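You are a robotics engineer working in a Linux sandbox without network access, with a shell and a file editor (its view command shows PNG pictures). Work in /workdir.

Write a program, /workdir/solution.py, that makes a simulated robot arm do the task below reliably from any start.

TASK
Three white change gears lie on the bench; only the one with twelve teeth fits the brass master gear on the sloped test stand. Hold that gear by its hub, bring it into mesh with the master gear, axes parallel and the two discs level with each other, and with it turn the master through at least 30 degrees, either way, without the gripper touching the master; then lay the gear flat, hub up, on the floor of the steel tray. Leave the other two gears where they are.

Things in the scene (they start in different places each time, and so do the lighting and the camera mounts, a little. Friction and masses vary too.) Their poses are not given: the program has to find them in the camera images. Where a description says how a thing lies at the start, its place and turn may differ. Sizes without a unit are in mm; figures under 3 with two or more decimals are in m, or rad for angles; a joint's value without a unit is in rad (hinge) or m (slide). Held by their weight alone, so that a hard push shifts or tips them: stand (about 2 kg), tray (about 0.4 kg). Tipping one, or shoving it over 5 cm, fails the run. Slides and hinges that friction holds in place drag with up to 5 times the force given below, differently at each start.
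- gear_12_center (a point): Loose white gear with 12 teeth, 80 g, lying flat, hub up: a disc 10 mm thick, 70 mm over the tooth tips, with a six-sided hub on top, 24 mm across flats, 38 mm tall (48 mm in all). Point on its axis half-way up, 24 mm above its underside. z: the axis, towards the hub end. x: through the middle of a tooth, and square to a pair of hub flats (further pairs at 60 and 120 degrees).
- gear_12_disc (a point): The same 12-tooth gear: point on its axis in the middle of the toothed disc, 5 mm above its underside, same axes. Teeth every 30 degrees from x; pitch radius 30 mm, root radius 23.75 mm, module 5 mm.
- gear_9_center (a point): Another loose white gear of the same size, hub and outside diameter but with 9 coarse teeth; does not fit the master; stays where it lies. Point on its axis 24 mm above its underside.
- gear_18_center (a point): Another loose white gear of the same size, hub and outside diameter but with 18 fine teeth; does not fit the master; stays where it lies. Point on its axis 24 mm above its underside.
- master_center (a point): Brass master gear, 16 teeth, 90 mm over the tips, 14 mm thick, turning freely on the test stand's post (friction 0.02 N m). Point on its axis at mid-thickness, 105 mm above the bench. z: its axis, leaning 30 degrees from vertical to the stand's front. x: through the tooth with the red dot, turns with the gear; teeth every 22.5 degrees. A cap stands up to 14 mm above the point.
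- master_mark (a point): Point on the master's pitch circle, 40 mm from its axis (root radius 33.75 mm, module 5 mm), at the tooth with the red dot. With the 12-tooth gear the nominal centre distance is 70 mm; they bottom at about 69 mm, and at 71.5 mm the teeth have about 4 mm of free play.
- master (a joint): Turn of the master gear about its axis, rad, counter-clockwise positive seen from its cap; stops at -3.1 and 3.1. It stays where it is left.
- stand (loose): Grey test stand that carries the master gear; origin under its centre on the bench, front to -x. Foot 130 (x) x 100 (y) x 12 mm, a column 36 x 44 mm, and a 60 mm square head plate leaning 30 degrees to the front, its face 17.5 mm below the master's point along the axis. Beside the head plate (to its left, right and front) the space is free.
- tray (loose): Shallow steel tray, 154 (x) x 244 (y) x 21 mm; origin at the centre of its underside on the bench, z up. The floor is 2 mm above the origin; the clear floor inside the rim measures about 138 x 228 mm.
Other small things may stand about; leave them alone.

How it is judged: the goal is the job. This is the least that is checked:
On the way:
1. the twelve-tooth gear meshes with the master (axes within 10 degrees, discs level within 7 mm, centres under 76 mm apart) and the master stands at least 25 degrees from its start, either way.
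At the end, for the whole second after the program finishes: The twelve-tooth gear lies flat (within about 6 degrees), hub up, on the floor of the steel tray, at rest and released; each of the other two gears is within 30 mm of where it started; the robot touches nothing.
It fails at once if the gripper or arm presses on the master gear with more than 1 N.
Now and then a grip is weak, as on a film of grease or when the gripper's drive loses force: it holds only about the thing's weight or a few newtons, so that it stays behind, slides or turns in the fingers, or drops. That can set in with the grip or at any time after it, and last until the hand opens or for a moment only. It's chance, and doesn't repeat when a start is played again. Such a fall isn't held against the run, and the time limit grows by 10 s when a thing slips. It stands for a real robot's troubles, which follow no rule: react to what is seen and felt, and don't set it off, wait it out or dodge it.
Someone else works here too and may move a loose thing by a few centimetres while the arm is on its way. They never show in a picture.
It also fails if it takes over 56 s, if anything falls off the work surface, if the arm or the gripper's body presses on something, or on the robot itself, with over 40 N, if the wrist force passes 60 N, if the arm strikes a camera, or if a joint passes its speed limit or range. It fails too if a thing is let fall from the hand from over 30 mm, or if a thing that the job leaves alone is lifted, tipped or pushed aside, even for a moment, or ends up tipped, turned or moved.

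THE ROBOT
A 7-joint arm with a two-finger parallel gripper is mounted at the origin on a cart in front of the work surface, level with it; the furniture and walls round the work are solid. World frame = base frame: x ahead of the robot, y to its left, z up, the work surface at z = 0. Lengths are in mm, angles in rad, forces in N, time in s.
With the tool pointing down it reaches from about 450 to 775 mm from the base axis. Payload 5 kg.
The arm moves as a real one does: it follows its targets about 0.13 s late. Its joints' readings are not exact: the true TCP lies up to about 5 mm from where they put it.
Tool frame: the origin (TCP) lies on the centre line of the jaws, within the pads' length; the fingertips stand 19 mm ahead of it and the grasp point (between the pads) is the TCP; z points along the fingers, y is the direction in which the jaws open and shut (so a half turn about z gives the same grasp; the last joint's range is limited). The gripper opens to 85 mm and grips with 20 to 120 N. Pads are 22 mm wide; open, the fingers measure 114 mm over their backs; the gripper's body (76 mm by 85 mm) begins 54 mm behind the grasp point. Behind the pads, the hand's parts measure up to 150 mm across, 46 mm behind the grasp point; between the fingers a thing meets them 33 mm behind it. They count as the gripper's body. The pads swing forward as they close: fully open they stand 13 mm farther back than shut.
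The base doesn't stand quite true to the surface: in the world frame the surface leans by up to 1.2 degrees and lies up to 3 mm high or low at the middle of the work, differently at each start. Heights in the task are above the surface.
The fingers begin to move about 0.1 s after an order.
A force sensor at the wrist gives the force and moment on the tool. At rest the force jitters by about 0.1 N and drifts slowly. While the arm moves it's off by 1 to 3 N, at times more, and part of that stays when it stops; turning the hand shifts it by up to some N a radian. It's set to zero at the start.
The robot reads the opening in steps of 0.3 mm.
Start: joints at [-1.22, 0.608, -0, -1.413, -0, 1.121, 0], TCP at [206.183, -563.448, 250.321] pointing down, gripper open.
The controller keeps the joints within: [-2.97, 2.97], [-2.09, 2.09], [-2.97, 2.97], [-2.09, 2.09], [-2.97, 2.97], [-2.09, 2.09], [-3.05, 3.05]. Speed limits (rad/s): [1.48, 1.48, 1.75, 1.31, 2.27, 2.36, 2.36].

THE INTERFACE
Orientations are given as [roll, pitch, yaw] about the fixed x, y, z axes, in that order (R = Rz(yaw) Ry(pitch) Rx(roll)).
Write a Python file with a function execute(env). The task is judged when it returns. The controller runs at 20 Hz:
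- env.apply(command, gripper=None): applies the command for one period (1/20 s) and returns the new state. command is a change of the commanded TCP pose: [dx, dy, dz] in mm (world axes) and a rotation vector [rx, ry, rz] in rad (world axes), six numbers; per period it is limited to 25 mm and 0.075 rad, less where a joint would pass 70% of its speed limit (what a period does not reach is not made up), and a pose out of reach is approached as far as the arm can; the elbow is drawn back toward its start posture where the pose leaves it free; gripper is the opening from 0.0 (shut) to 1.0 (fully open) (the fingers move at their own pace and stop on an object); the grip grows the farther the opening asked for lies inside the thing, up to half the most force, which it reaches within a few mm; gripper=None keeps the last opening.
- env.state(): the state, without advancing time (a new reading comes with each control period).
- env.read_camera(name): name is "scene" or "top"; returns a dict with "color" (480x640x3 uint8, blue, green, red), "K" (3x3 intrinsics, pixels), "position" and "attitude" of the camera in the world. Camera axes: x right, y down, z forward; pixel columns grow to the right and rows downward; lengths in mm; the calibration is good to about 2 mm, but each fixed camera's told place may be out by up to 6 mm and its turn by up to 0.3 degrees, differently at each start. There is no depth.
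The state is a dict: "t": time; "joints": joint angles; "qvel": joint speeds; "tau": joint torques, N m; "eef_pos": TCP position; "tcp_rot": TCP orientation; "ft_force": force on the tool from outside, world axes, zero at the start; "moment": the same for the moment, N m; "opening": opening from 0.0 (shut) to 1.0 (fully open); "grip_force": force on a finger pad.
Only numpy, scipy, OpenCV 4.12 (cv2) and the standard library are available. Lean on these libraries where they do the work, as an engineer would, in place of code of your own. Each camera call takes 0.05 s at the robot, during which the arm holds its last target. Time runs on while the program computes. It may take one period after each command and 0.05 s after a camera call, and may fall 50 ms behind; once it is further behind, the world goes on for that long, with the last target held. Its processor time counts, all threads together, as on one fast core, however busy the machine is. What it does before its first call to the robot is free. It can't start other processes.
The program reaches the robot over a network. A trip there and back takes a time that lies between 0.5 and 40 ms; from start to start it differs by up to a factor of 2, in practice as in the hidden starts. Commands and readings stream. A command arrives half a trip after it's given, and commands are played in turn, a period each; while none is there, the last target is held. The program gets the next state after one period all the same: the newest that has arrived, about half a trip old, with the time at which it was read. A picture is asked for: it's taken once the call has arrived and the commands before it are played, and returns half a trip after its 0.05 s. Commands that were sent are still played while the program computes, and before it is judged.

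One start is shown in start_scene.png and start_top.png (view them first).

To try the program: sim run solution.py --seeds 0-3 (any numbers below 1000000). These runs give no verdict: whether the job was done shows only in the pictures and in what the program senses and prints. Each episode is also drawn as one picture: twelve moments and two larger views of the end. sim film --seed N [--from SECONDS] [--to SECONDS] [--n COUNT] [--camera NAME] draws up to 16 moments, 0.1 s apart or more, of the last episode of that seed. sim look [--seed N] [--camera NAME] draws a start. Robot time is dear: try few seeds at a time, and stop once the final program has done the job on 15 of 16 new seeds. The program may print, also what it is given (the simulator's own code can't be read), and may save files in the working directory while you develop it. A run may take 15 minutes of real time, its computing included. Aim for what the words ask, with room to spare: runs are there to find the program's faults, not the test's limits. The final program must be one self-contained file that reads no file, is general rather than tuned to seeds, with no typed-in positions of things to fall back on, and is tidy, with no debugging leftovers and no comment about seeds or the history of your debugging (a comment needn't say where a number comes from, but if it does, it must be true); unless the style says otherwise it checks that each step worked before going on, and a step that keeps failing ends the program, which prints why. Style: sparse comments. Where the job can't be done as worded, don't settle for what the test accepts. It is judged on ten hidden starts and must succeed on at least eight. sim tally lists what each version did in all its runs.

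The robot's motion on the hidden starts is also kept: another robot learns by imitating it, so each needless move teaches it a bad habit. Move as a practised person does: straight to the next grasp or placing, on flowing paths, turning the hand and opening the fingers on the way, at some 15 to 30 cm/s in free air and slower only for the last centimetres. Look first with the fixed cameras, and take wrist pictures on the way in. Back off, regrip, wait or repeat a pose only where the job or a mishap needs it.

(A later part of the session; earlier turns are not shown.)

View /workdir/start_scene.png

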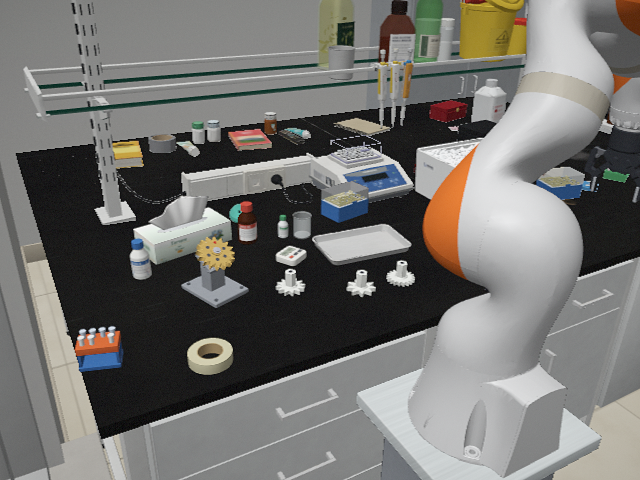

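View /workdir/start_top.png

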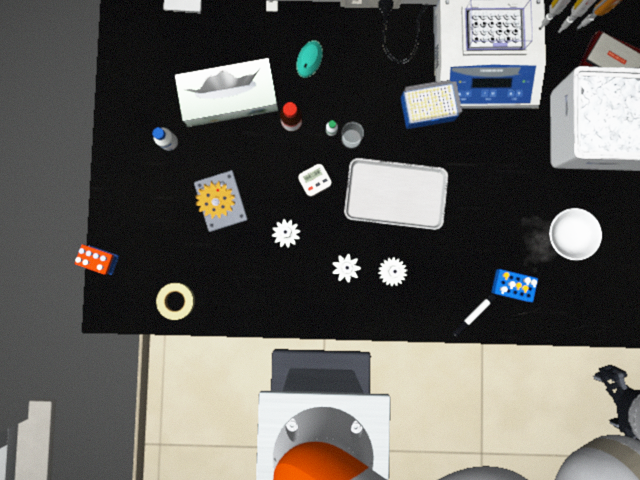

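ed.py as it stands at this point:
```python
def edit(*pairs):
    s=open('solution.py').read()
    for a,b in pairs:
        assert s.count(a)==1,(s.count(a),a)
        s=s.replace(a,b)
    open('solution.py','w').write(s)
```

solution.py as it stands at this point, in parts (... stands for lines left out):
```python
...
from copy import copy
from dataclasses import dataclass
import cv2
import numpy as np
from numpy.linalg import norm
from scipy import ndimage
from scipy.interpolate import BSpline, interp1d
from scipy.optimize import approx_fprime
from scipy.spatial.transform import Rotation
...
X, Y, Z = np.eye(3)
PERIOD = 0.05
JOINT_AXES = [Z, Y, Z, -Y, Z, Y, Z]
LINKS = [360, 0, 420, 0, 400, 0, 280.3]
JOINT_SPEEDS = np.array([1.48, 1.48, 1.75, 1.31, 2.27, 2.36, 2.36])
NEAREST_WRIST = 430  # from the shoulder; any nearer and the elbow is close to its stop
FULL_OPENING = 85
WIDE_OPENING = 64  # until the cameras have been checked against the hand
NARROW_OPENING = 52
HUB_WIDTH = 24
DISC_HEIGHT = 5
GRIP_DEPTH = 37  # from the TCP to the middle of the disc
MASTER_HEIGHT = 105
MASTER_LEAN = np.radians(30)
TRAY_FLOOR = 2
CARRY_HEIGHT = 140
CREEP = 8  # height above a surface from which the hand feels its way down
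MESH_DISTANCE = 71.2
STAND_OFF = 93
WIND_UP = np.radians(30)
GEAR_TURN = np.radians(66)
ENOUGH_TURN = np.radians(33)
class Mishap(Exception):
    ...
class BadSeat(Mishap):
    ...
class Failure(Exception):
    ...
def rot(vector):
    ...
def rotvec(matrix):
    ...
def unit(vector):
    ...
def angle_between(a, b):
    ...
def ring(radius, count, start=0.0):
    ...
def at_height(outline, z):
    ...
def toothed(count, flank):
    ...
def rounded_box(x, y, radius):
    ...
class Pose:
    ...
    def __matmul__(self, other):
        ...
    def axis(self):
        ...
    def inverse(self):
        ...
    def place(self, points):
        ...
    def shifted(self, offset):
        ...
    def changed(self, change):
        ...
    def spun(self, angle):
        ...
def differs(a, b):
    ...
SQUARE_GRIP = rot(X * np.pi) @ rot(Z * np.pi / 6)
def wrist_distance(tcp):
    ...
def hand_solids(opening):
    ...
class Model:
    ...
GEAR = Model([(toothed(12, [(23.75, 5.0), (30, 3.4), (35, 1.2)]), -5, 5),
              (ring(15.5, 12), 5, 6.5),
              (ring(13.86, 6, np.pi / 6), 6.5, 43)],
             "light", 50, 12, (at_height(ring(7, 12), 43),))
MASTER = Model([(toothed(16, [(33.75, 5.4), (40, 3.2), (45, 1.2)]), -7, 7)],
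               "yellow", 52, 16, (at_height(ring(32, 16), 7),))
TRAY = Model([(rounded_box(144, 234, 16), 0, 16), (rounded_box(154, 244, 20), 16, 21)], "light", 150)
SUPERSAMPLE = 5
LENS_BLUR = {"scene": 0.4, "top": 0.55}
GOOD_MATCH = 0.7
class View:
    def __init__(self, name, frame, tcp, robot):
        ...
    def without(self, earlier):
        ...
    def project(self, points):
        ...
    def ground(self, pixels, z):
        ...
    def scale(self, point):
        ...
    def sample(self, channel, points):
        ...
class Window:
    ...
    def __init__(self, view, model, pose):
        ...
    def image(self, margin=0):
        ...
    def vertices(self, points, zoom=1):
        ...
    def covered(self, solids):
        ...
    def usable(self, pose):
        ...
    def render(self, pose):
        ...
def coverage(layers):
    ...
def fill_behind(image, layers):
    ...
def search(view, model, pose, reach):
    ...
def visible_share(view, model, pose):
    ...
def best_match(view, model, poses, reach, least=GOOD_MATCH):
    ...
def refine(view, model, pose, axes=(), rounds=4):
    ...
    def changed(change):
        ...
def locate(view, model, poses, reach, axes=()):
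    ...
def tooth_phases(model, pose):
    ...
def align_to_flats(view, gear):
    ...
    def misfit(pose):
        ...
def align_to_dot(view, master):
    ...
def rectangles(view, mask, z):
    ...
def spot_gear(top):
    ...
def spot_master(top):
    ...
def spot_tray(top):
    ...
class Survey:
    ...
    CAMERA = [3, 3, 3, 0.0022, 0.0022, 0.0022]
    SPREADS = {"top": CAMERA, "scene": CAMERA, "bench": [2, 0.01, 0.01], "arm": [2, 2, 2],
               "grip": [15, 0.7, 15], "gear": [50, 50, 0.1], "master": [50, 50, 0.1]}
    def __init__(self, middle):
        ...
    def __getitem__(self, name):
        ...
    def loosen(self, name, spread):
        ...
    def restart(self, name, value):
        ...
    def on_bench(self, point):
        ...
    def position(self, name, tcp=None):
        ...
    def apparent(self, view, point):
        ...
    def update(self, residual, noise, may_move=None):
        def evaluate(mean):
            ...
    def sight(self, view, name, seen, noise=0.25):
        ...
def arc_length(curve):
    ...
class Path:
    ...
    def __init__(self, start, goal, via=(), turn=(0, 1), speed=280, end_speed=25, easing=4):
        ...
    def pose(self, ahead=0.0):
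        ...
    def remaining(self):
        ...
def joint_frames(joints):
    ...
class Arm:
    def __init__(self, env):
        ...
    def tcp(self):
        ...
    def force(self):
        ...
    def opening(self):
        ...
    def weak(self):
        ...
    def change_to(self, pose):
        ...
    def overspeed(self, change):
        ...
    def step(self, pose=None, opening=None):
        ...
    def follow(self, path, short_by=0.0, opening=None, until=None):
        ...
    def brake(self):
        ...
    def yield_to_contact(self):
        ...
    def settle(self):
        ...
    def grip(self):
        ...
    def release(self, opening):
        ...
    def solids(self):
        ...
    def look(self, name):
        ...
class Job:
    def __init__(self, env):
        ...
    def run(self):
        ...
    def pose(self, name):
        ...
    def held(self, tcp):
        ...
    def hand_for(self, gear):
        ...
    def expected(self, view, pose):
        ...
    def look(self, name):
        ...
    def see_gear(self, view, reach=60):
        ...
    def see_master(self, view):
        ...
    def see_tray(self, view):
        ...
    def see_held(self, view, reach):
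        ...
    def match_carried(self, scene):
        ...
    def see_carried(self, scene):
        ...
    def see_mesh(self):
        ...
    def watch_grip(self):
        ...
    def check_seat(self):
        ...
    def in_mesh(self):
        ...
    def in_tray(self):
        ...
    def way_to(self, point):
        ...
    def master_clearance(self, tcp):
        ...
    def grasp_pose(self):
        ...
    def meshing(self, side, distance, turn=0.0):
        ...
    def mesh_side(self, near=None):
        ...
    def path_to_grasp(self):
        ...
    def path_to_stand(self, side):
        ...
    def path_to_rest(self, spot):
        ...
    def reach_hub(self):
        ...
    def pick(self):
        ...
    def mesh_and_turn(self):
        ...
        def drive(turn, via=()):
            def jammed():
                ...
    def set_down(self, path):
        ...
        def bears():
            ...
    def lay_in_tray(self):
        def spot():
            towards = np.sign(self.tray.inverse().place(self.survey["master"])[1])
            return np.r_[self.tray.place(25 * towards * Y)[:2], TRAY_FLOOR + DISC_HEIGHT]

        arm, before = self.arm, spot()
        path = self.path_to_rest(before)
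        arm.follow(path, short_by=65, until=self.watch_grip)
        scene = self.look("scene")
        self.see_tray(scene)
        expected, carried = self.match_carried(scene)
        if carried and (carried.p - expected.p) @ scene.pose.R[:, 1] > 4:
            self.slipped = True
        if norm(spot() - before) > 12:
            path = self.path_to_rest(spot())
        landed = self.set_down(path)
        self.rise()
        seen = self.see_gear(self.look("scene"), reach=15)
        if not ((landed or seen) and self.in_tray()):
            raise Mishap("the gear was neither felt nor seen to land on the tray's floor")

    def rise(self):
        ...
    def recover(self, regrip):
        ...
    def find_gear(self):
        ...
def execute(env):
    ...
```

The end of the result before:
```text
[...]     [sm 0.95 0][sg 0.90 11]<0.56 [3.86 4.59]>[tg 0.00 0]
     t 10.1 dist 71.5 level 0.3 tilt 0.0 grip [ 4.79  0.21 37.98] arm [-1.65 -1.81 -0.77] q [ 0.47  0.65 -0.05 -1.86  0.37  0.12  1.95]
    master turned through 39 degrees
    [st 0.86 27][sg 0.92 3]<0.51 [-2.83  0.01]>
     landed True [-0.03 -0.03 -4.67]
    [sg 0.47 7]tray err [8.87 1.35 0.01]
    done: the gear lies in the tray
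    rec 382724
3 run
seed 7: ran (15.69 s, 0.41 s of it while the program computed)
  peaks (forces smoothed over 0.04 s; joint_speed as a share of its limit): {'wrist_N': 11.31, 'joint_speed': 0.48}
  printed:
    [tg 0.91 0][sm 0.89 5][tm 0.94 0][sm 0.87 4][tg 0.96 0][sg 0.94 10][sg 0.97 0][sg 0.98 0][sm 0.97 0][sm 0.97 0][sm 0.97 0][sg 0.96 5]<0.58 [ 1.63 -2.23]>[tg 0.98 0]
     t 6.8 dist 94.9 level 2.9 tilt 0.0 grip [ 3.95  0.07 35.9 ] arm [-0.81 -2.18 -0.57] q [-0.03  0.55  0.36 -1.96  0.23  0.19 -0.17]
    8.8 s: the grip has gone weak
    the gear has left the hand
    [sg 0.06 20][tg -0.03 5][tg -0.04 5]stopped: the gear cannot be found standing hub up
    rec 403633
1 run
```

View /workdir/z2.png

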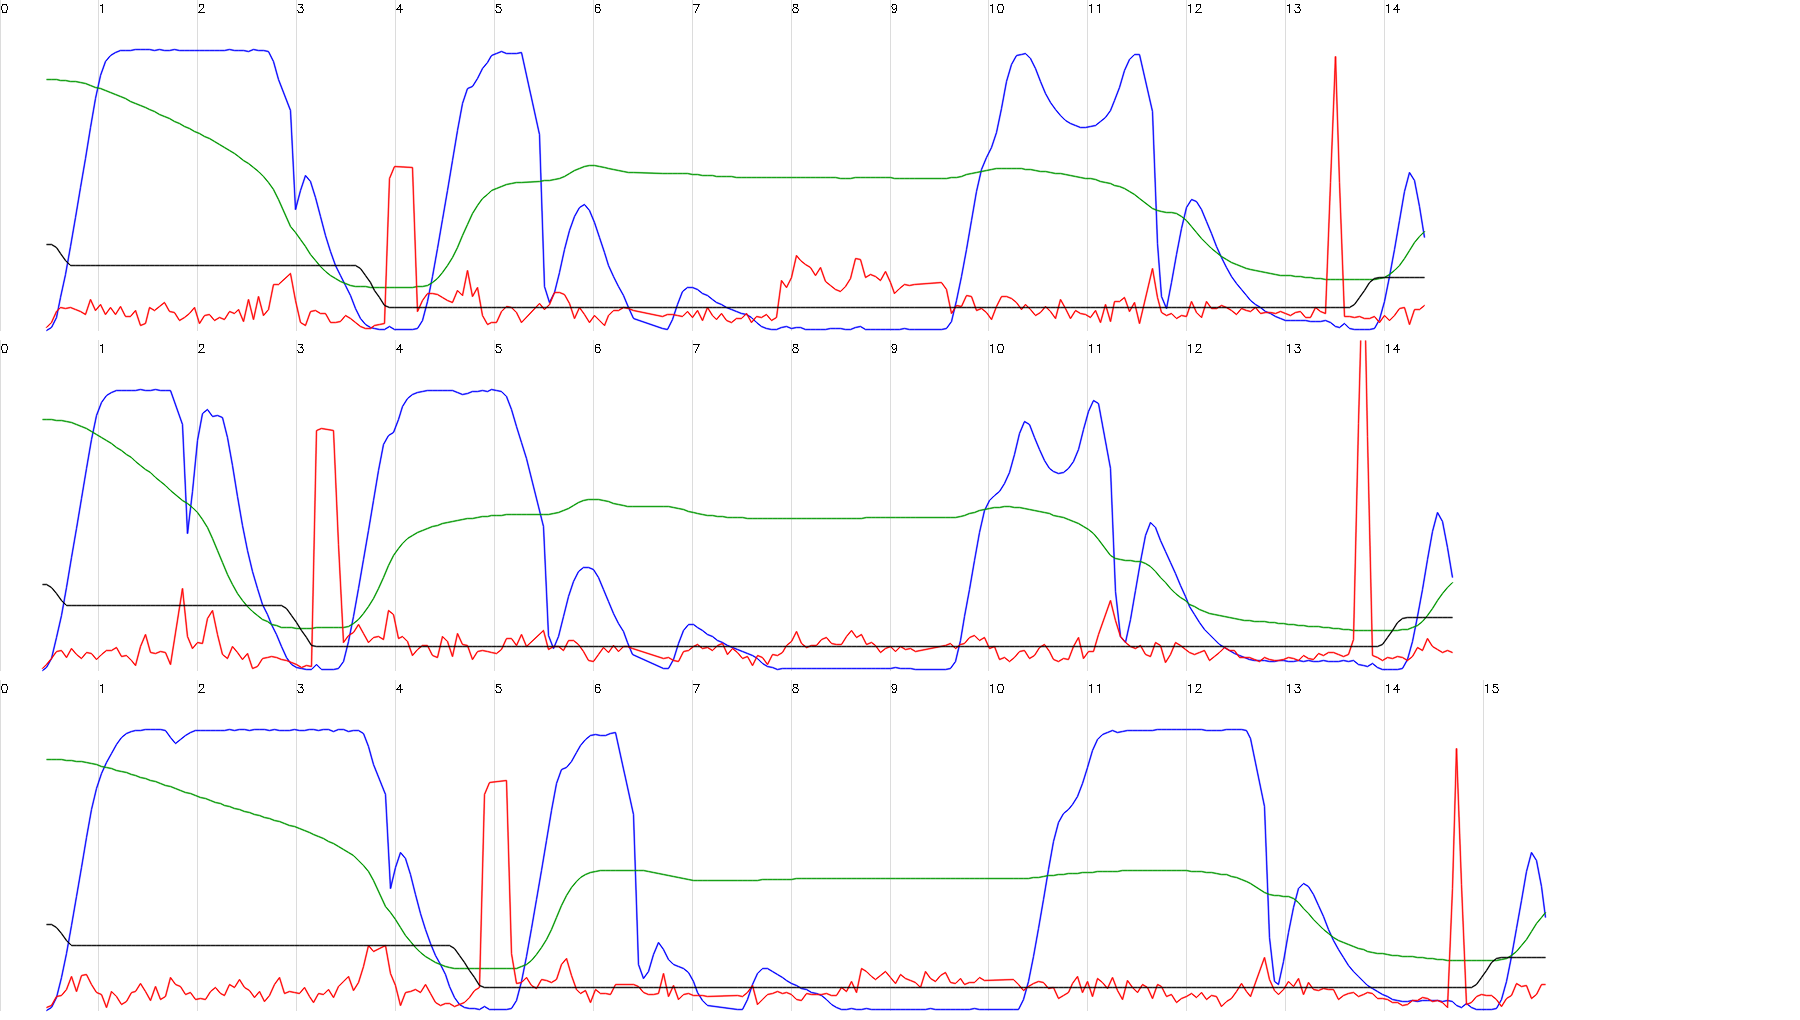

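```bash
cd /workdir; cp data/r403633.pkl data/side7.pkl; python3 - <<'E'
import pickle,cv2,numpy as np
log,p=pickle.load(open('data/side7.pkl','rb'))
cv2.imwrite('z.png',np.hstack([cv2.resize(p[i][1]['color'][y:y+220,130:370],None,fx=4,fy=4,interpolation=cv2.INTER_CUBIC) for i,y in((-4,100),(-3,160))]))
E
```

View /workdir/z.png

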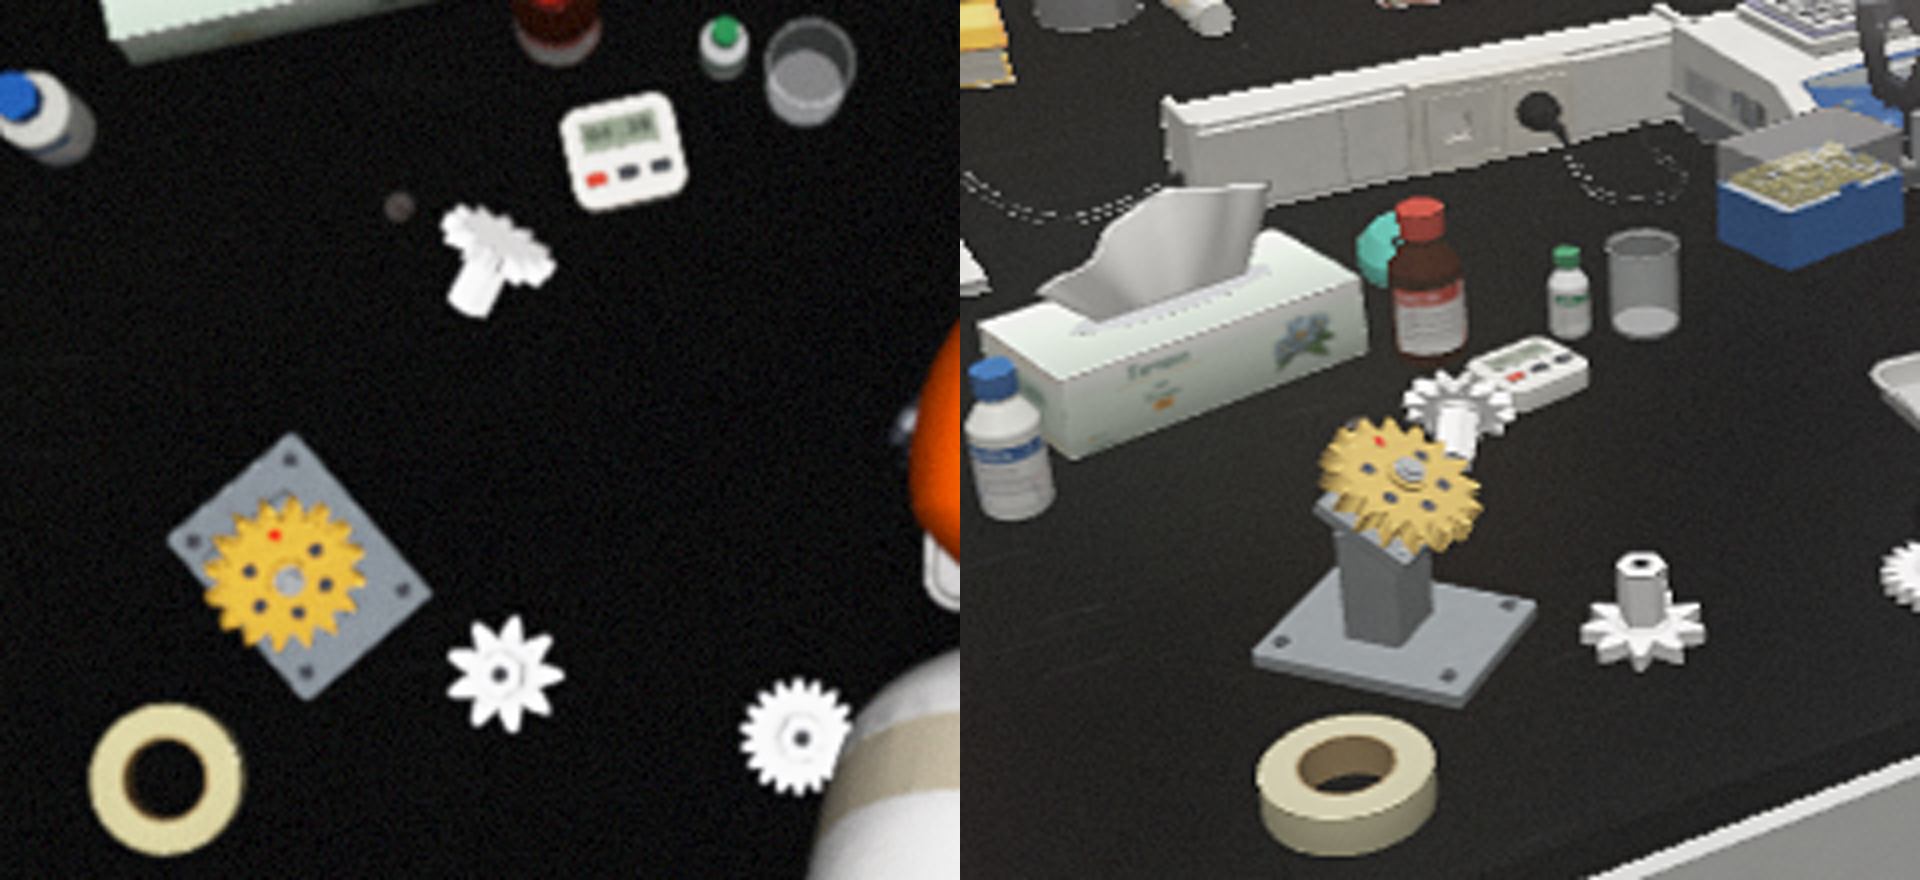

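```bash
cd /workdir; python3 - <<'E'
from ed import edit
edit(('norm(spot() - before) > 12','norm(spot() - before) > 17'))
E
awk 'length>120' solution.py; python3 -m pyflakes solution.py 2>&1 | head; sed -n '/^class Job/,$p' solution.py; sim run solution.py --seeds 100-107
```

```text
                  or arm.follow(Path(end, end.shifted(-(1.5 if self.slipped else 2.2) * CREEP * Z), speed=9), until=bears))
class Job:
    def __init__(self, env):
        self.arm = Arm(env)
        self.holding = self.slipped = self.turned = self.flats_known = False
        self.opening = WIDE_OPENING

        top, scene = self.arm.look("top"), self.arm.look("scene")
        gear = locate(top, GEAR, tooth_phases(GEAR, spot_gear(top)), 5)
        leanings = [phase for pose in spot_master(top) for phase in tooth_phases(MASTER, pose)]
        master = best_match(scene, MASTER, leanings, 50)
        self.tray = spot_tray(top)
        if not (gear and master and self.tray):
            raise Failure("the twelve-tooth gear, the master or the tray is not in sight")

        self.survey = Survey((gear.p + master.p + self.tray.p) / 3)
        self.survey.restart("gear", np.r_[gear.p[:2], DISC_HEIGHT])
        self.survey.restart("master", leanings[0].p)
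        self.attitudes = {"gear": gear.R, "master": master.R, "grip": SQUARE_GRIP}
        self.see_master(top)
        self.see_master(scene)
        self.see_gear(top)
        self.in_scene = self.see_gear(scene) and visible_share(scene, GEAR, self.pose("gear")) > 0.85
        self.see_tray(top)
        self.flats_known = True
        self.backdrop = scene
        self.home = self.survey["gear"]

    def run(self):
        for _ in range(6):
            try:
                if not self.holding:
                    self.pick()
                if not self.turned:
                    self.mesh_and_turn()
                self.lay_in_tray()
                return
            except Mishap as mishap:
                print(f"{self.arm.state['t']:.1f} s: {mishap}")
                if self.recover(isinstance(mishap, BadSeat)):
                    return
        raise Failure("too many mishaps")

    # What is where

    def pose(self, name):
        return Pose(self.survey.position(name), self.attitudes[name])

    def held(self, tcp):
        return Pose(self.survey.position("grip", tcp), tcp.R @ self.attitudes["grip"])

    def hand_for(self, gear):
        return gear.shifted(-self.survey["arm"]) @ Pose(self.survey["grip"], self.attitudes["grip"]).inverse()

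    def expected(self, view, pose):
        return Pose(self.survey.apparent(view, pose.p), pose.R)

    def look(self, name):
        view = self.arm.look(name)
        view.robot = [self.survey.apparent(view, solid + self.survey["arm"]) for solid in view.robot]
        return view

    def see_gear(self, view, reach=60):
        expected = self.expected(view, self.pose("gear"))
        if visible_share(view, GEAR, expected) < 0.5:
            return False
        seen = locate(view, GEAR, tooth_phases(GEAR, expected), reach)
        if seen:
            if not self.flats_known or differs(seen, expected):
                seen = align_to_flats(view, seen)
            self.attitudes["gear"] = seen.R
            self.survey.sight(view, "gear", seen)
        return seen is not None

    def see_master(self, view):
        expected = self.expected(view, self.pose("master"))
        seen = locate(view, MASTER, tooth_phases(MASTER, expected), 70)
        if seen:
            before = self.survey["master"]
            self.survey.sight(view, "master", seen)
            if view.name == "scene":
                if norm(self.survey["master"] - before) > 12:
                    seen = refine(view, MASTER, seen, [Z], rounds=6)
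                self.attitudes["master"] = align_to_dot(view, seen).R
        return seen is not None

    def see_tray(self, view):
        seen = spot_tray(view) if view.name == "top" else best_match(view, TRAY, [self.expected(view, self.tray)], 70)
        if seen:
            floor = self.survey.on_bench(seen.p * [1, 1, 0])
            bias = self.survey.apparent(view, floor) - floor
            self.tray = Pose(view.ground(view.project(seen.p), floor[2] + bias[2]) - bias, seen.R)

    def see_held(self, view, reach):
        seen = locate(view, GEAR, [self.expected(view, self.held(view.tcp))], reach)
        if seen:
            self.survey.sight(view, "grip", seen, noise=0.35)
        return seen is not None

    def match_carried(self, scene):
        """The gear's expected and roughly seen poses, allowing for its sliding and swinging between the pads."""
        expected = self.expected(scene, self.held(scene.tcp))
        swings = [Pose(expected.p, rot(scene.tcp.R[:, 1] * angle) @ expected.R) for angle in (0, -0.25, 0.25)]
        if visible_share(scene, GEAR, expected) < 0.3:
            return expected, None
        return expected, best_match(scene.without(self.backdrop), GEAR, swings, 45, least=0.55)

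    def see_carried(self, scene):
        expected, seen = self.match_carried(scene)
        if seen:
            jaws = scene.tcp.R[:, 1]
            seen = refine(scene, GEAR, seen, [jaws], rounds=7)
            swing = np.arcsin(np.cross(expected.axis, seen.axis) @ jaws)
            if abs(swing) > np.radians(3):
                self.attitudes["grip"] = rot(Y * swing) @ self.attitudes["grip"]
                self.survey.loosen("grip", [5, 0, 5])
            self.survey.sight(scene, "grip", seen)
        return seen is not None

    def see_mesh(self):
        self.arm.settle()
        scene, top = self.look("scene"), self.look("top")
        self.watch_grip()
        self.survey.loosen("arm", [0.4, 0.4, 0.4])
        if not self.see_master(scene):
            raise Failure("the master is out of sight")
        if not any([self.see_carried(scene), self.see_held(top, reach=7)]):
            raise BadSeat("the gear is not where the hand should hold it")
        self.see_tray(top)

    # Checks

    def watch_grip(self):
        if self.arm.opening < HUB_WIDTH - 3:
            self.holding = False
            raise Mishap("the gear has left the hand")
        if self.arm.weak and not self.slipped:
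            self.slipped = True
            self.survey.loosen("grip", [3, 0, 8])
            raise Mishap("the grip has gone weak")

    def check_seat(self):
        aside, _, depth = self.survey["grip"]
        if angle_between(self.attitudes["grip"][:, 2], -Z) > np.radians(10) or abs(aside) > 13 or not 30 < depth < 48:
            raise BadSeat("the gear sits badly in the fingers")

    def in_mesh(self):
        gear = self.pose("master").inverse() @ self.held(self.arm.tcp)
        return norm(gear.p[:2]) < 74.5 and abs(gear.p[2]) < 4.5 and angle_between(gear.axis, Z) < np.radians(7)

    def in_tray(self):
        gear = self.tray.inverse() @ self.pose("gear")
        return np.all(np.abs(gear.p[:2]) < [38, 83]) and angle_between(gear.axis, Z) < np.radians(5)

    # Planning

    def way_to(self, point):
        """Via points that take the hand up from the bench and round the master on its way to the point."""
        here, master = self.arm.target, self.survey.position("master")
        away = here.place(GRIP_DEPTH * Z) - master
        if norm(away[:2]) < 100:
            first = here.p + 35 * unit(away - (away @ here.axis) * here.axis) - 12 * here.axis
        else:
            first = here.p - np.clip(100 - here.p[2], 1, 30) * here.axis
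        via = [first, np.r_[first[:2], CARRY_HEIGHT]] if first[2] < CARRY_HEIGHT - 25 else [first]
        leg = point - via[-1]
        share = (master - first)[:2] @ leg[:2] / (leg[:2] @ leg[:2])
        passing = via[-1] + share * leg
        outward = (passing - master) * [1, 1, 0]
        if 0.1 < share < 0.9 and norm(outward) < 130:
            via.append(passing - outward + 150 * unit(outward))
        return via

    def master_clearance(self, tcp):
        points = np.vstack([tcp.place(solid - back * Z) for solid in hand_solids(self.opening) for back in (0, 20, 40)])
        local = self.pose("master").inverse().place(points)
        return norm(np.maximum(np.c_[norm(local[:, :2], axis=1) - 45, np.abs(local[:, 2]) - 10], 0), axis=1).min()

    def grasp_pose(self):
        """Square on the hub with the least turn of the hand; leaning only to clear the master or to reach."""
        gear = self.pose("gear").shifted(-self.survey["arm"])
        close = norm(gear.p - self.arm.target.p) < 150
        wanted = self.arm.target.R if close or self.turned else self.meshing(self.mesh_side(), 0).R @ SQUARE_GRIP.T
        for leans in ([0], [-0.3, 0.3], [-0.55, 0.55], [-0.8, 0.8]):
            grasps = [Pose(gear.place(GRIP_DEPTH * Z), gear.spun(k * np.pi / 3).R @ SQUARE_GRIP.T @ rot(Y * lean))
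                      for k in range(6) for lean in leans]
            for grasp in sorted(grasps, key=lambda g: -np.trace(g.R.T @ wanted))[:len(grasps) // 2]:
                if self.master_clearance(grasp) > 8 and 414 < wrist_distance(grasp) < 800:
                    return grasp
        raise Failure("the gear lies where the hand cannot get at it")

    def meshing(self, side, distance, turn=0.0):
        """The gear beside the master; with no turn, a tooth points at the master's axis."""
        master = self.pose("master")
        hand = np.column_stack([side, np.cross(side, master.axis), -master.axis])
        return Pose(master.p + distance * side, hand @ SQUARE_GRIP).spun(WIND_UP - turn)

    def mesh_side(self, near=None):
        """Direction of a tooth gap: level on the master's right, or as little up the slope as the joints allow."""
        master = self.pose("master")
        if near is None:
            right = unit(np.cross(Z, master.axis))
            for angle in np.radians(np.arange(0, 71, 5)):
                near = rot(master.axis * angle) @ right
                hand = self.meshing(near, STAND_OFF) @ Pose(GRIP_DEPTH * Z, SQUARE_GRIP.T)
                twist = angle_between(near, unit(master.p * [1, 1, 0]))
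                if wrist_distance(hand) > NEAREST_WRIST + 15 and twist < np.radians(100):
                    break
        return max(at_height(ring(1, 16, np.pi / 16), 0) @ master.R.T, key=lambda gap: gap @ near)

    def path_to_grasp(self):
        here, grasp = self.arm.target, self.grasp_pose()
        aside = norm(np.cross(here.p - grasp.p, grasp.axis))
        above = grasp.place(-40 * Z)
        if aside < 8:
            return Path(here, grasp, turn=(0, 0.7))
        if aside < 80:
            rise = [np.r_[here.p[:2], above[2] + 5]] if here.p[2] < above[2] - 8 else []
            via = rise + [above, grasp.place(-25 * Z)]
        else:
            via = [grasp.place(-130 * Z), above]
        return Path(here, grasp, via, turn=(0, 0.7))

    def path_to_stand(self, side):
        goal = self.hand_for(self.meshing(side, STAND_OFF))
        lead_in = goal.p + 30 * side - 15 * goal.axis
        if norm(self.arm.target.p - goal.p) < 40:
            return Path(self.arm.target, goal, turn=(0.5, 1))
        if norm(self.arm.target.p - lead_in) < 80:
            return Path(self.arm.target, goal, [lead_in])
        return Path(self.arm.target, goal, self.way_to(lead_in) + [lead_in], turn=(0.2, 0.95))

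    def path_to_rest(self, spot):
        """To just above the spot, with the gear upright."""
        here = self.arm.target
        gear = self.held(here)
        upright = Rotation.align_vectors([Z], [gear.axis])[0].as_matrix() @ gear.R
        rest = Pose(self.survey.on_bench(spot) + CREEP * Z, upright)
        goals = [self.hand_for(rest.spun(angle)) for angle in (0, -0.6, 0.6, -1.2, 1.2, -1.8, 1.8)]
        goal = next((goal for goal in goals if wrist_distance(goal) > 414), goals[0])
        aside = norm((goal.p - here.p)[:2])
        if aside < 8:
            via = []
        elif aside < 70:
            via = [np.r_[goal.p[:2], max(here.p[2], goal.p[2] + 30)], goal.p + 20 * Z]
        else:
            over = np.r_[goal.p[:2], CARRY_HEIGHT]
            via = self.way_to(over) + [over, goal.p + 25 * Z]
        return Path(here, goal, via, turn=(0.1, 0.75), end_speed=10, easing=3)

    # Steps

    def reach_hub(self):
        arm, before = self.arm, self.pose("gear")
        path = self.path_to_grasp()
        # The last look comes as late as the camera that sees the gear allows.
        last_look = 60 if self.in_scene else 160
        if path.remaining() > last_look:
            arm.follow(path, short_by=last_look, opening=self.opening)
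            seen = self.in_scene and self.see_gear(self.look("scene")) or self.see_gear(self.look("top"))
            if self.in_scene and not seen:
                self.in_scene = False
                raise Mishap("the gear has gone out of sight")
            if differs(before, self.pose("gear")):
                path = self.path_to_grasp()
        free = arm.force
        if arm.follow(path, opening=self.opening, until=lambda: norm(arm.force - free) > 10):
            arm.yield_to_contact()
            raise Mishap("the fingers met something on the way to the hub")

    def pick(self):
        arm = self.arm
        self.reach_hub()
        arm.grip()
        if HUB_WIDTH + 1.3 < arm.opening < HUB_WIDTH + 5:
            print("gripped across the hub's corners; turning to the flats")
            arm.release(self.opening)
            arm.follow(Path(arm.target, arm.target.spun(np.pi / 6)))
            arm.grip()
        self.opening = NARROW_OPENING
        scene = self.look("scene")
        if arm.weak and arm.opening > HUB_WIDTH - 3:
            print("the grip is weak; gripping again")
            arm.release(self.opening)
            arm.grip()
        if arm.weak or abs(arm.opening - HUB_WIDTH) > 2.5:
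            raise Mishap("the fingers have no hold on the hub")

        self.holding, self.slipped = True, False
        tcp, gear = scene.tcp, self.pose("gear")
        self.attitudes["grip"] = rot(-Y * np.arcsin(gear.axis @ tcp.R[:, 0])) @ SQUARE_GRIP
        self.survey.restart("grip", GRIP_DEPTH * Z)
        # Closing moves the gear along the jaws only.
        self.survey.update(lambda: (self.held(tcp).p - self.survey.position("gear")) @ tcp.R[:, ::2], 0.5)
        self.see_held(scene, reach=18)
        self.see_master(scene)
        if angle_between(tcp.axis, -Z) < 0.05 and self.survey["gear"][2] < 2 * DISC_HEIGHT:
            self.home = self.survey["gear"]
        self.survey.loosen("arm", [1.2, 1.2, 1.2])

    def mesh_and_turn(self):
        arm = self.arm
        self.check_seat()
        side, before = self.mesh_side(), self.survey["master"]
        path = self.path_to_stand(side)
        arm.follow(path, short_by=70, until=self.watch_grip)
        self.see_master(self.look("scene"))
        if norm(self.survey["master"] - before) > 4:
            side = self.mesh_side()
            path = self.path_to_stand(side)
        arm.follow(path, until=self.watch_grip)
        self.see_mesh()
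        self.check_seat()
        self.slipped = False

        side, start, free = self.mesh_side(side), self.attitudes["master"], arm.force

        def drive(turn, via=()):
            def jammed():
                self.watch_grip()
                return norm(arm.force - free) > 10

            goal = self.hand_for(self.meshing(side, MESH_DISTANCE, turn))
            if arm.follow(Path(arm.target, goal, via, (0, 1 if turn else 0.5), end_speed=12, easing=2), until=jammed):
                arm.yield_to_contact()
                raise Mishap("the teeth jam")

        drive(0, [self.hand_for(self.meshing(side, distance)).p for distance in (87, 80)])
        done = 0
        for turn in (GEAR_TURN, 1.3 * GEAR_TURN):
            drive(turn, [self.hand_for(self.meshing(side, MESH_DISTANCE, (done + turn) / 2)).p])
            done = turn
            self.see_mesh()
            if not self.in_mesh():
                raise BadSeat("the gear has slipped out of mesh")
            angle = rotvec(start.T @ self.attitudes["master"])[2]
            if angle > ENOUGH_TURN:
                print(f"master turned through {np.degrees(angle):.0f} degrees")
                self.turned = True
                return
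        raise Mishap("the master did not follow the gear")

    def set_down(self, path):
        """Finish the path, creep down until the gear bears, and let go."""
        arm = self.arm
        arm.follow(path, short_by=30, until=self.watch_grip)
        free = arm.force

        def bears():
            self.watch_grip()
            return (arm.force - free)[2] > 4

        # After a slip the gear may hang low, and may slide back up the pads without bearing.
        end = path.pose(np.inf)
        rest = Path(arm.target, end, speed=12) if self.slipped else path
        landed = (arm.follow(rest, until=bears)
                  or arm.follow(Path(end, end.shifted(-(1.5 if self.slipped else 2.2) * CREEP * Z), speed=9), until=bears))
        if landed:
            arm.yield_to_contact()
        gear = self.held(arm.tcp)
        arm.release(self.opening)
        self.holding = False
        self.survey.restart("gear", np.r_[gear.p[:2], DISC_HEIGHT])
        self.attitudes["gear"] = gear.R
        return landed

    def lay_in_tray(self):
        def spot():
            towards = np.sign(self.tray.inverse().place(self.survey["master"])[1])
            return np.r_[self.tray.place(25 * towards * Y)[:2], TRAY_FLOOR + DISC_HEIGHT]

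        arm, before = self.arm, spot()
        path = self.path_to_rest(before)
        arm.follow(path, short_by=65, until=self.watch_grip)
        scene = self.look("scene")
        self.see_tray(scene)
        expected, carried = self.match_carried(scene)
        if carried and (carried.p - expected.p) @ scene.pose.R[:, 1] > 4:
            self.slipped = True
        if norm(spot() - before) > 17:
            path = self.path_to_rest(spot())
        landed = self.set_down(path)
        self.rise()
        seen = self.see_gear(self.look("scene"), reach=15)
        if not ((landed or seen) and self.in_tray()):
            raise Mishap("the gear was neither felt nor seen to land on the tray's floor")

    def rise(self):
        here = self.arm.target
        self.arm.follow(Path(here, here.shifted(-55 * here.axis), easing=8))

    # Recovery

    def recover(self, regrip):
        """Get ready for another try; True if the job turns out to be done."""
        arm = self.arm
        arm.brake()
        if self.holding:
            if self.turned or not (regrip or arm.weak):
                return False
            self.slipped = True
            try:
                self.set_down(self.path_to_rest(self.home))
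            except Mishap as mishap:
                print(mishap)
                arm.brake()
        arm.release(self.opening)
        arm.settle()
        if not self.see_gear(self.look("scene"), reach=20):
            self.find_gear()
        return self.turned and self.in_tray()

    def find_gear(self):
        """Swing the arm out of the cameras' way and find the gear wherever it has come to rest."""
        arm = self.arm
        here = arm.target
        level = Rotation.align_vectors([-Z], [here.axis])[0].as_matrix() @ here.R
        for swing in np.array([-0.6, 0.6]) * np.sign(here.p[1] + 60):
            aside = rot(Z * swing) @ (520 * unit(here.p * [1, 1, 0]) + 220 * Z)
            arm.follow(Path(arm.target, Pose(aside, level), self.way_to(aside), turn=(0.2, 1), easing=8))
            top, scene = self.look("top"), self.look("scene")
            above = locate(top, GEAR, tooth_phases(GEAR, spot_gear(top)), 5)
            if not above:
                continue
            self.survey.restart("gear", np.r_[above.p[:2], DISC_HEIGHT])
            self.survey.loosen("gear", [0, 0, 8])
            self.survey.sight(top, "gear", above)
            flat = self.expected(scene, Pose(self.survey.position("gear"), above.R))
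            tilts = [flat] + [Pose(flat.p, rot(tilt) @ flat.R) for tilt in at_height(ring(0.22, 6), 0)]
            seen = visible_share(scene, GEAR, flat) > 0.5 and locate(scene, GEAR, tilts, 35, [X, Y])
            if seen:
                self.survey.sight(scene, "gear", seen)
            self.attitudes["gear"] = (align_to_flats(scene, seen) if seen else align_to_flats(top, above)).R
            self.in_scene = False
            return
        raise Failure("the gear cannot be found standing hub up")


def execute(env):
    try:
        Job(env).run()
        print("done: the gear lies in the tray")
    except Failure as failure:
        print(f"stopped: {failure}")
seed 100: ran (16.47 s, 0.41 s of it while the program computed)
  peaks (forces smoothed over 0.04 s; joint_speed as a share of its limit): {'wrist_N': 20.31, 'joint_speed': 0.42}
  printed:
    master turned through 44 degrees
    done: the gear lies in the tray
seed 101: ran (16.17 s, 0.49 s of it while the program computed)
  peaks (forces smoothed over 0.04 s; joint_speed as a share of its limit): {'wrist_N': 16.85, 'joint_speed': 0.53}
  printed:
    master turned through 45 degrees
    done: the gear lies in the tray
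seed 102: ran (17.32 s, 0.48 s of it while the program computed)
  peaks (forces smoothed over 0.04 s; joint_speed as a share of its limit): {'wrist_N': 18.42, 'joint_speed': 0.52}; upsets: ['gear_12 was moved 26 mm at 2.9 s']
  printed:
    6.4 s: the grip has gone weak
    master turned through 51 degrees
    done: the gear lies in the tray
seed 103: ran (17.04 s, 0.51 s of it while the program computed)
  peaks (forces smoothed over 0.04 s; joint_speed as a share of its limit): {'wrist_N': 17.86, 'joint_speed': 0.53}; upsets: ['gear_12 was moved 18 mm at 1.9 s']
  printed:
    master turned through 44 degrees
    done: the gear lies in the tray
seed 104: ran (17.07 s, 0.49 s of it while the program computed)
  peaks (forces smoothed over 0.04 s; joint_speed as a share of its limit): {'wrist_N': 17.85, 'joint_speed': 0.53}
  printed:
    master turned through 42 degrees
    done: the gear lies in the tray
seed 105: ran (15.93 s, 0.52 s of it while the program computed)
  peaks (forces smoothed over 0.04 s; joint_speed as a share of its limit): {'wrist_N': 25.19, 'joint_speed': 0.53}; upsets: ['gear_12 was moved 29 mm at 2.1 s']
  printed:
    master turned through 47 degrees
    done: the gear lies in the tray
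seed 106: ran (15.93 s, 0.48 s of it while the program computed)
  peaks (forces smoothed over 0.04 s; joint_speed as a share of its limit): {'wrist_N': 15.98, 'joint_speed': 0.52}
  printed:
    master turned through 45 degrees
    done: the gear lies in the tray
seed 107: ran (16.28 s, 0.44 s of it while the program computed)
  peaks (forces smoothed over 0.04 s; joint_speed as a share of its limit): {'wrist_N': 15.27, 'joint_speed': 0.52}
  printed:
    master turned through 49 degrees
    done: the gear lies in the tray
seed 100 drawn, picture: /workdir/pics/film_51_100.png
seed 101 drawn, picture: /workdir/pics/film_51_101.png
seed 102 drawn, picture: /workdir/pics/film_51_102.png
seed 103 drawn, picture: /workdir/pics/film_51_103.png
seed 104 drawn, picture: /workdir/pics/film_51_104.png
seed 105 drawn, picture: /workdir/pics/film_51_105.png
seed 106 drawn, picture: /workdir/pics/film_51_106.png
seed 107 drawn, picture: /workdir/pics/film_51_107.png
8 run
```

```bash
cd /workdir; sim run solution.py --seeds 108-115 | grep -v drawn; python3 - <<'E'
import cv2,glob,numpy as np
T=[]
for s in range(100,116):
    im=cv2.imread(sorted(glob.glob(f'pics/film_*_{s}.png'))[-1])
    t=np.vstack([im[800:1000,130:530],im[850:1010,720:1120]]); t=cv2.resize(t,None,fx=1.2,fy=1.2,interpolation=cv2.INTER_CUBIC);cv2.putText(t,str(s),(5,25),0,.8,(0,255,0),2);T.append(t)
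cv2.imwrite('z.png',np.vstack([np.hstack(T[i:i+4]) for i in range(0,16,4)]))
E
sim tally | tail -25
```

View /workdir/z.png

```text
seed 108: ran (16.02 s, 0.45 s of it while the program computed)
  peaks (forces smoothed over 0.04 s; joint_speed as a share of its limit): {'wrist_N': 18.39, 'joint_speed': 0.53}; upsets: ['gear_12 was moved 27 mm at 2.4 s']
  printed:
    master turned through 44 degrees
    done: the gear lies in the tray
seed 109: ran (16.32 s, 0.5 s of it while the program computed)
  peaks (forces smoothed over 0.04 s; joint_speed as a share of its limit): {'wrist_N': 16.72, 'joint_speed': 0.53}
  printed:
    master turned through 52 degrees
    done: the gear lies in the tray
seed 110: ran (15.51 s, 0.46 s of it while the program computed)
  peaks (forces smoothed over 0.04 s; joint_speed as a share of its limit): {'wrist_N': 16.61, 'joint_speed': 0.52}
  printed:
    master turned through 42 degrees
    done: the gear lies in the tray
seed 111: ran (15.44 s, 0.41 s of it while the program computed)
  peaks (forces smoothed over 0.04 s; joint_speed as a share of its limit): {'wrist_N': 23.44, 'joint_speed': 0.51}
  printed:
    master turned through 52 degrees
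    done: the gear lies in the tray
seed 112: ran (16.33 s, 0.49 s of it while the program computed)
  peaks (forces smoothed over 0.04 s; joint_speed as a share of its limit): {'wrist_N': 15.34, 'joint_speed': 0.52}
  printed:
    master turned through 46 degrees
    done: the gear lies in the tray
seed 113: ran (16.52 s, 0.41 s of it while the program computed)
  peaks (forces smoothed over 0.04 s; joint_speed as a share of its limit): {'wrist_N': 19.28, 'joint_speed': 0.51}
  printed:
    master turned through 47 degrees
    done: the gear lies in the tray
seed 114: ran (16.19 s, 0.49 s of it while the program computed)
  peaks (forces smoothed over 0.04 s; joint_speed as a share of its limit): {'wrist_N': 12.07, 'joint_speed': 0.54}
  printed:
    master turned through 47 degrees
    done: the gear lies in the tray
seed 115: ran (16.55 s, 0.44 s of it while the program computed)
  peaks (forces smoothed over 0.04 s; joint_speed as a share of its limit): {'wrist_N': 17.83, 'joint_speed': 0.53}
  printed:
    master turned through 41 degrees
    done: the gear lies in the tray
8 run
version 1, cap.py: 8 runs, on seeds 0-7; peak wrist force 0 N, highest fall 0 mm, largest shift of a thing to be left alone 0 mm
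version 2, dev.py: 2 runs, on seeds 0,6; peak wrist force 45 N, highest fall 0 mm, largest shift of a thing to be left alone 0 mm
version 3, dev.py: 3 runs, on seeds 0,6-7; peak wrist force 19 N, highest fall 0 mm, largest shift of a thing to be left alone 0 mm
version 4, dev.py: 8 runs, on seeds 10-17; peak wrist force 37 N, highest fall 0 mm, largest shift of a thing to be left alone 0 mm
version 5, dev.py: 6 runs, on seeds 10,12-15,17; peak wrist force 27 N, highest fall 72 mm, largest shift of a thing to be left alone 0 mm
version 6, dev.py: 3 runs, on seeds 20-22; peak wrist force 16 N, highest fall 0 mm, largest shift of a thing to be left alone 0 mm
version 7, dev.py: 4 runs, on seeds 7,14-16; peak wrist force 62 N, highest fall 75 mm, largest shift of a thing to be left alone 0 mm
version 8, dev.py: 5 runs, on seeds 7,13,15,21-22; peak wrist force 25 N, highest fall 73 mm, largest shift of a thing to be left alone 0 mm
version 9, dev.py: 3 runs, on seeds 11-12,21; peak wrist force 25 N, highest fall 0 mm, largest shift of a thing to be left alone 0 mm
version 10, dev.py: 1 runs, on seeds 7; peak wrist force 11 N, highest fall 31 mm, largest shift of a thing to be left alone 0 mm
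version 11, solution.py as it stands: 16 runs, on seeds 100-115; peak wrist force 25 N, highest fall 0 mm, largest shift of a thing to be left alone 0 mm
```

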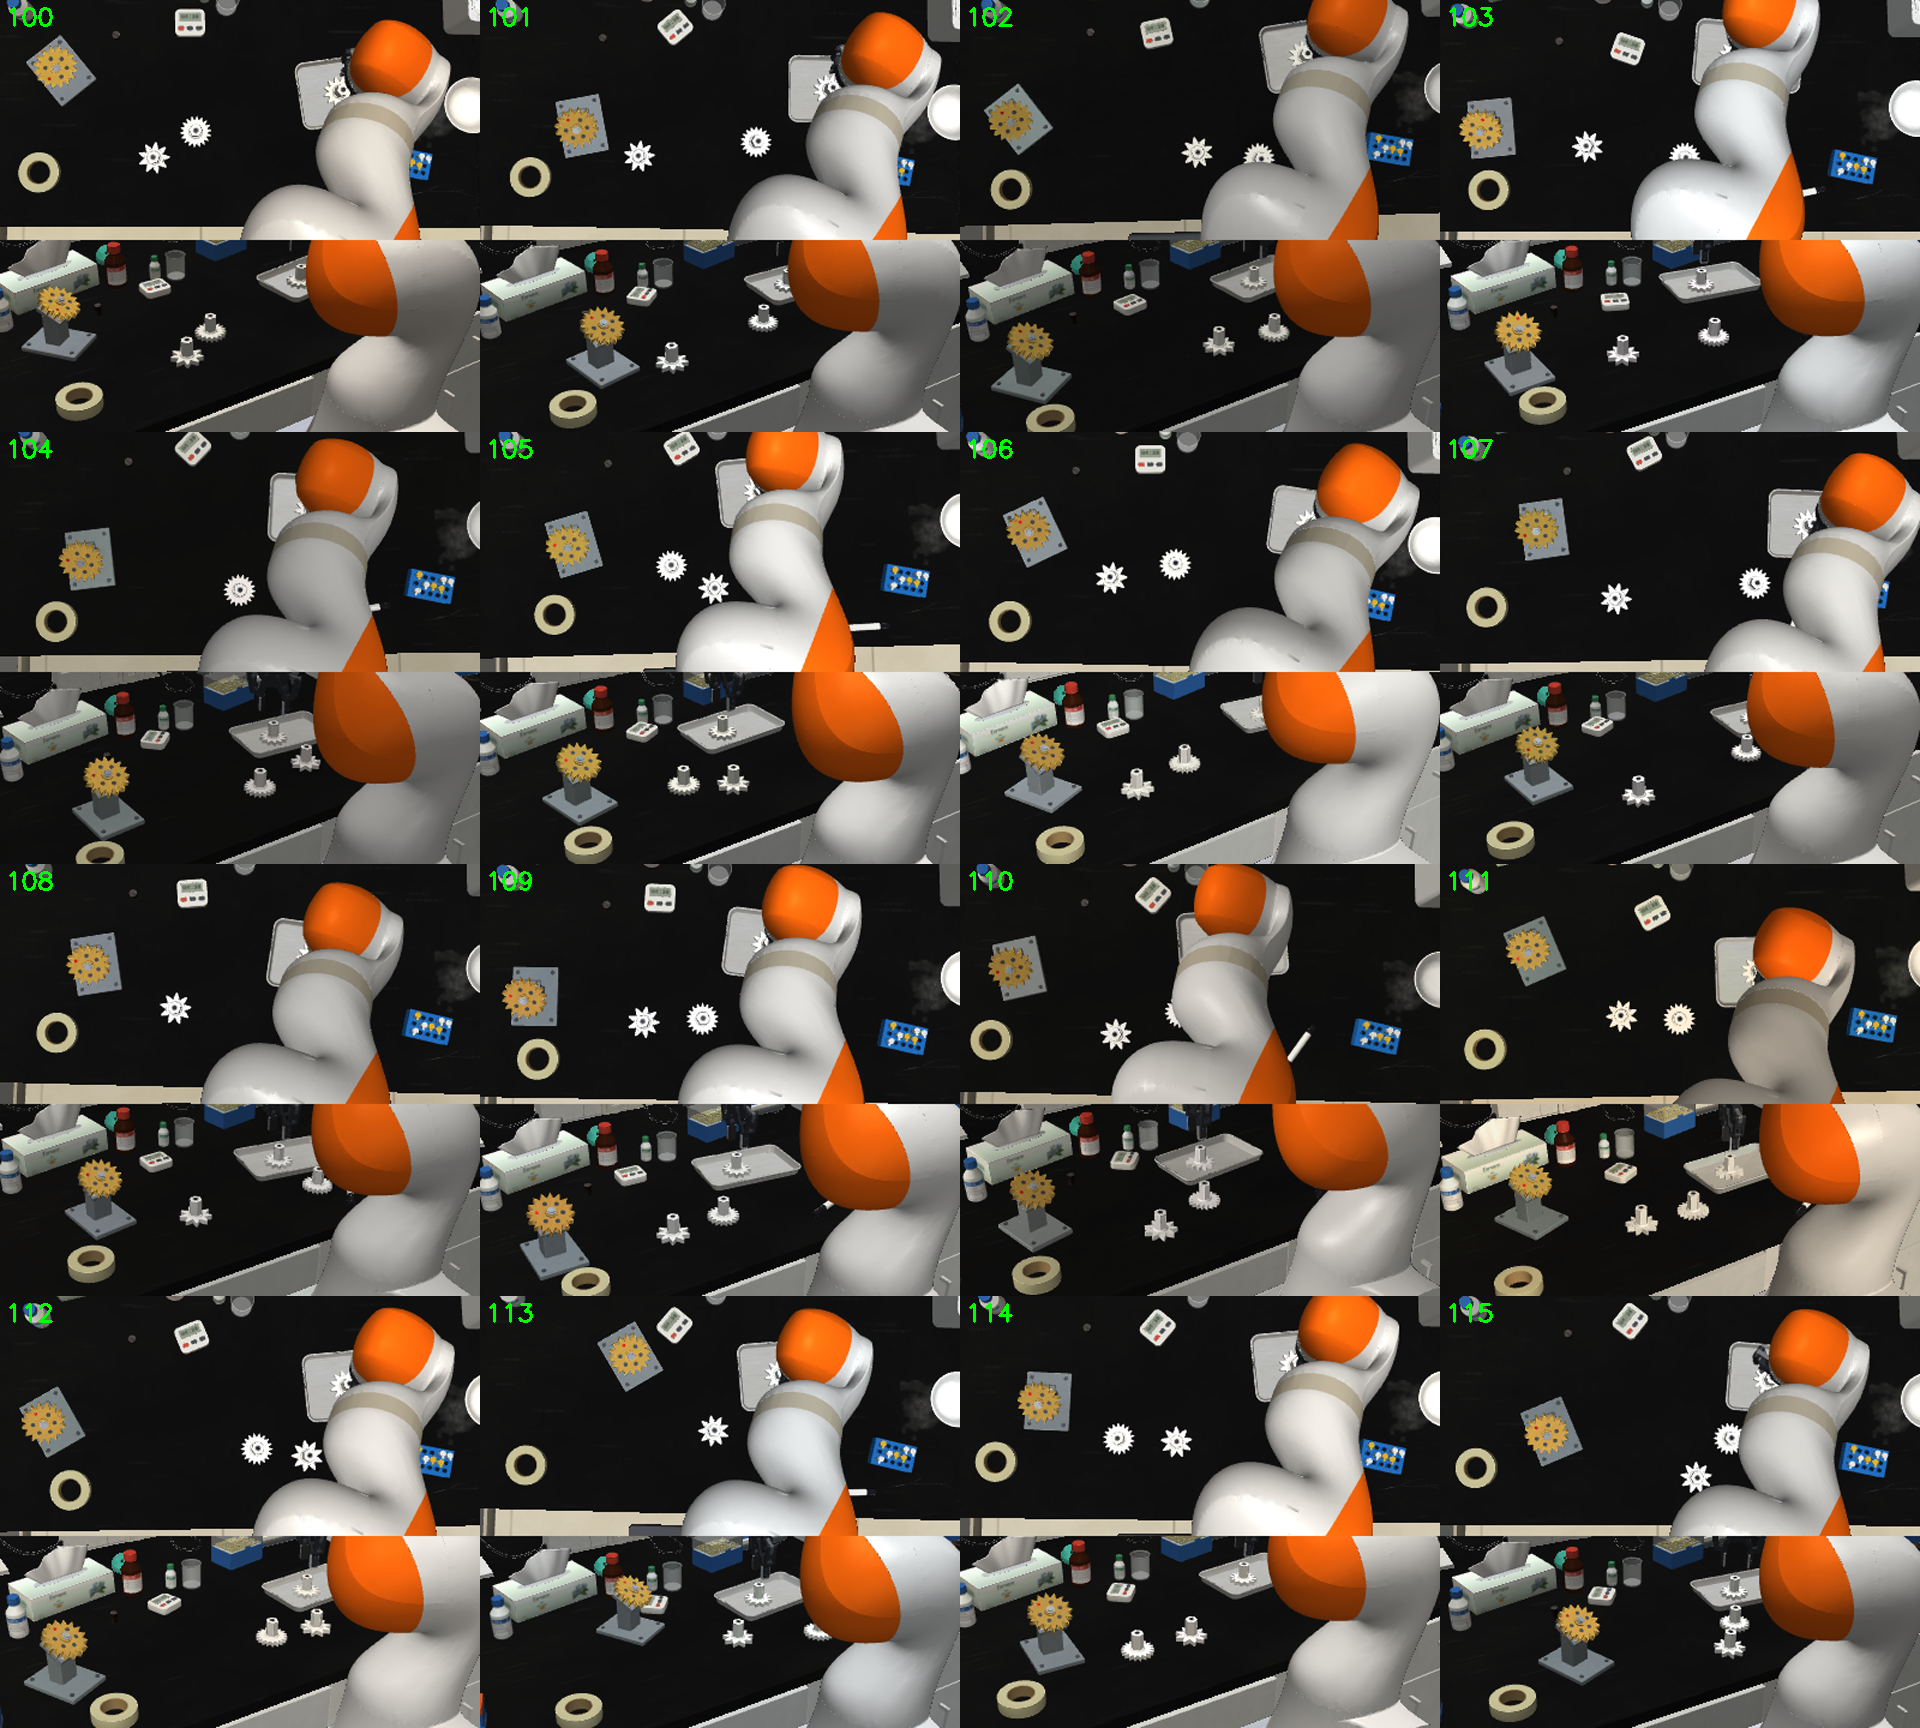

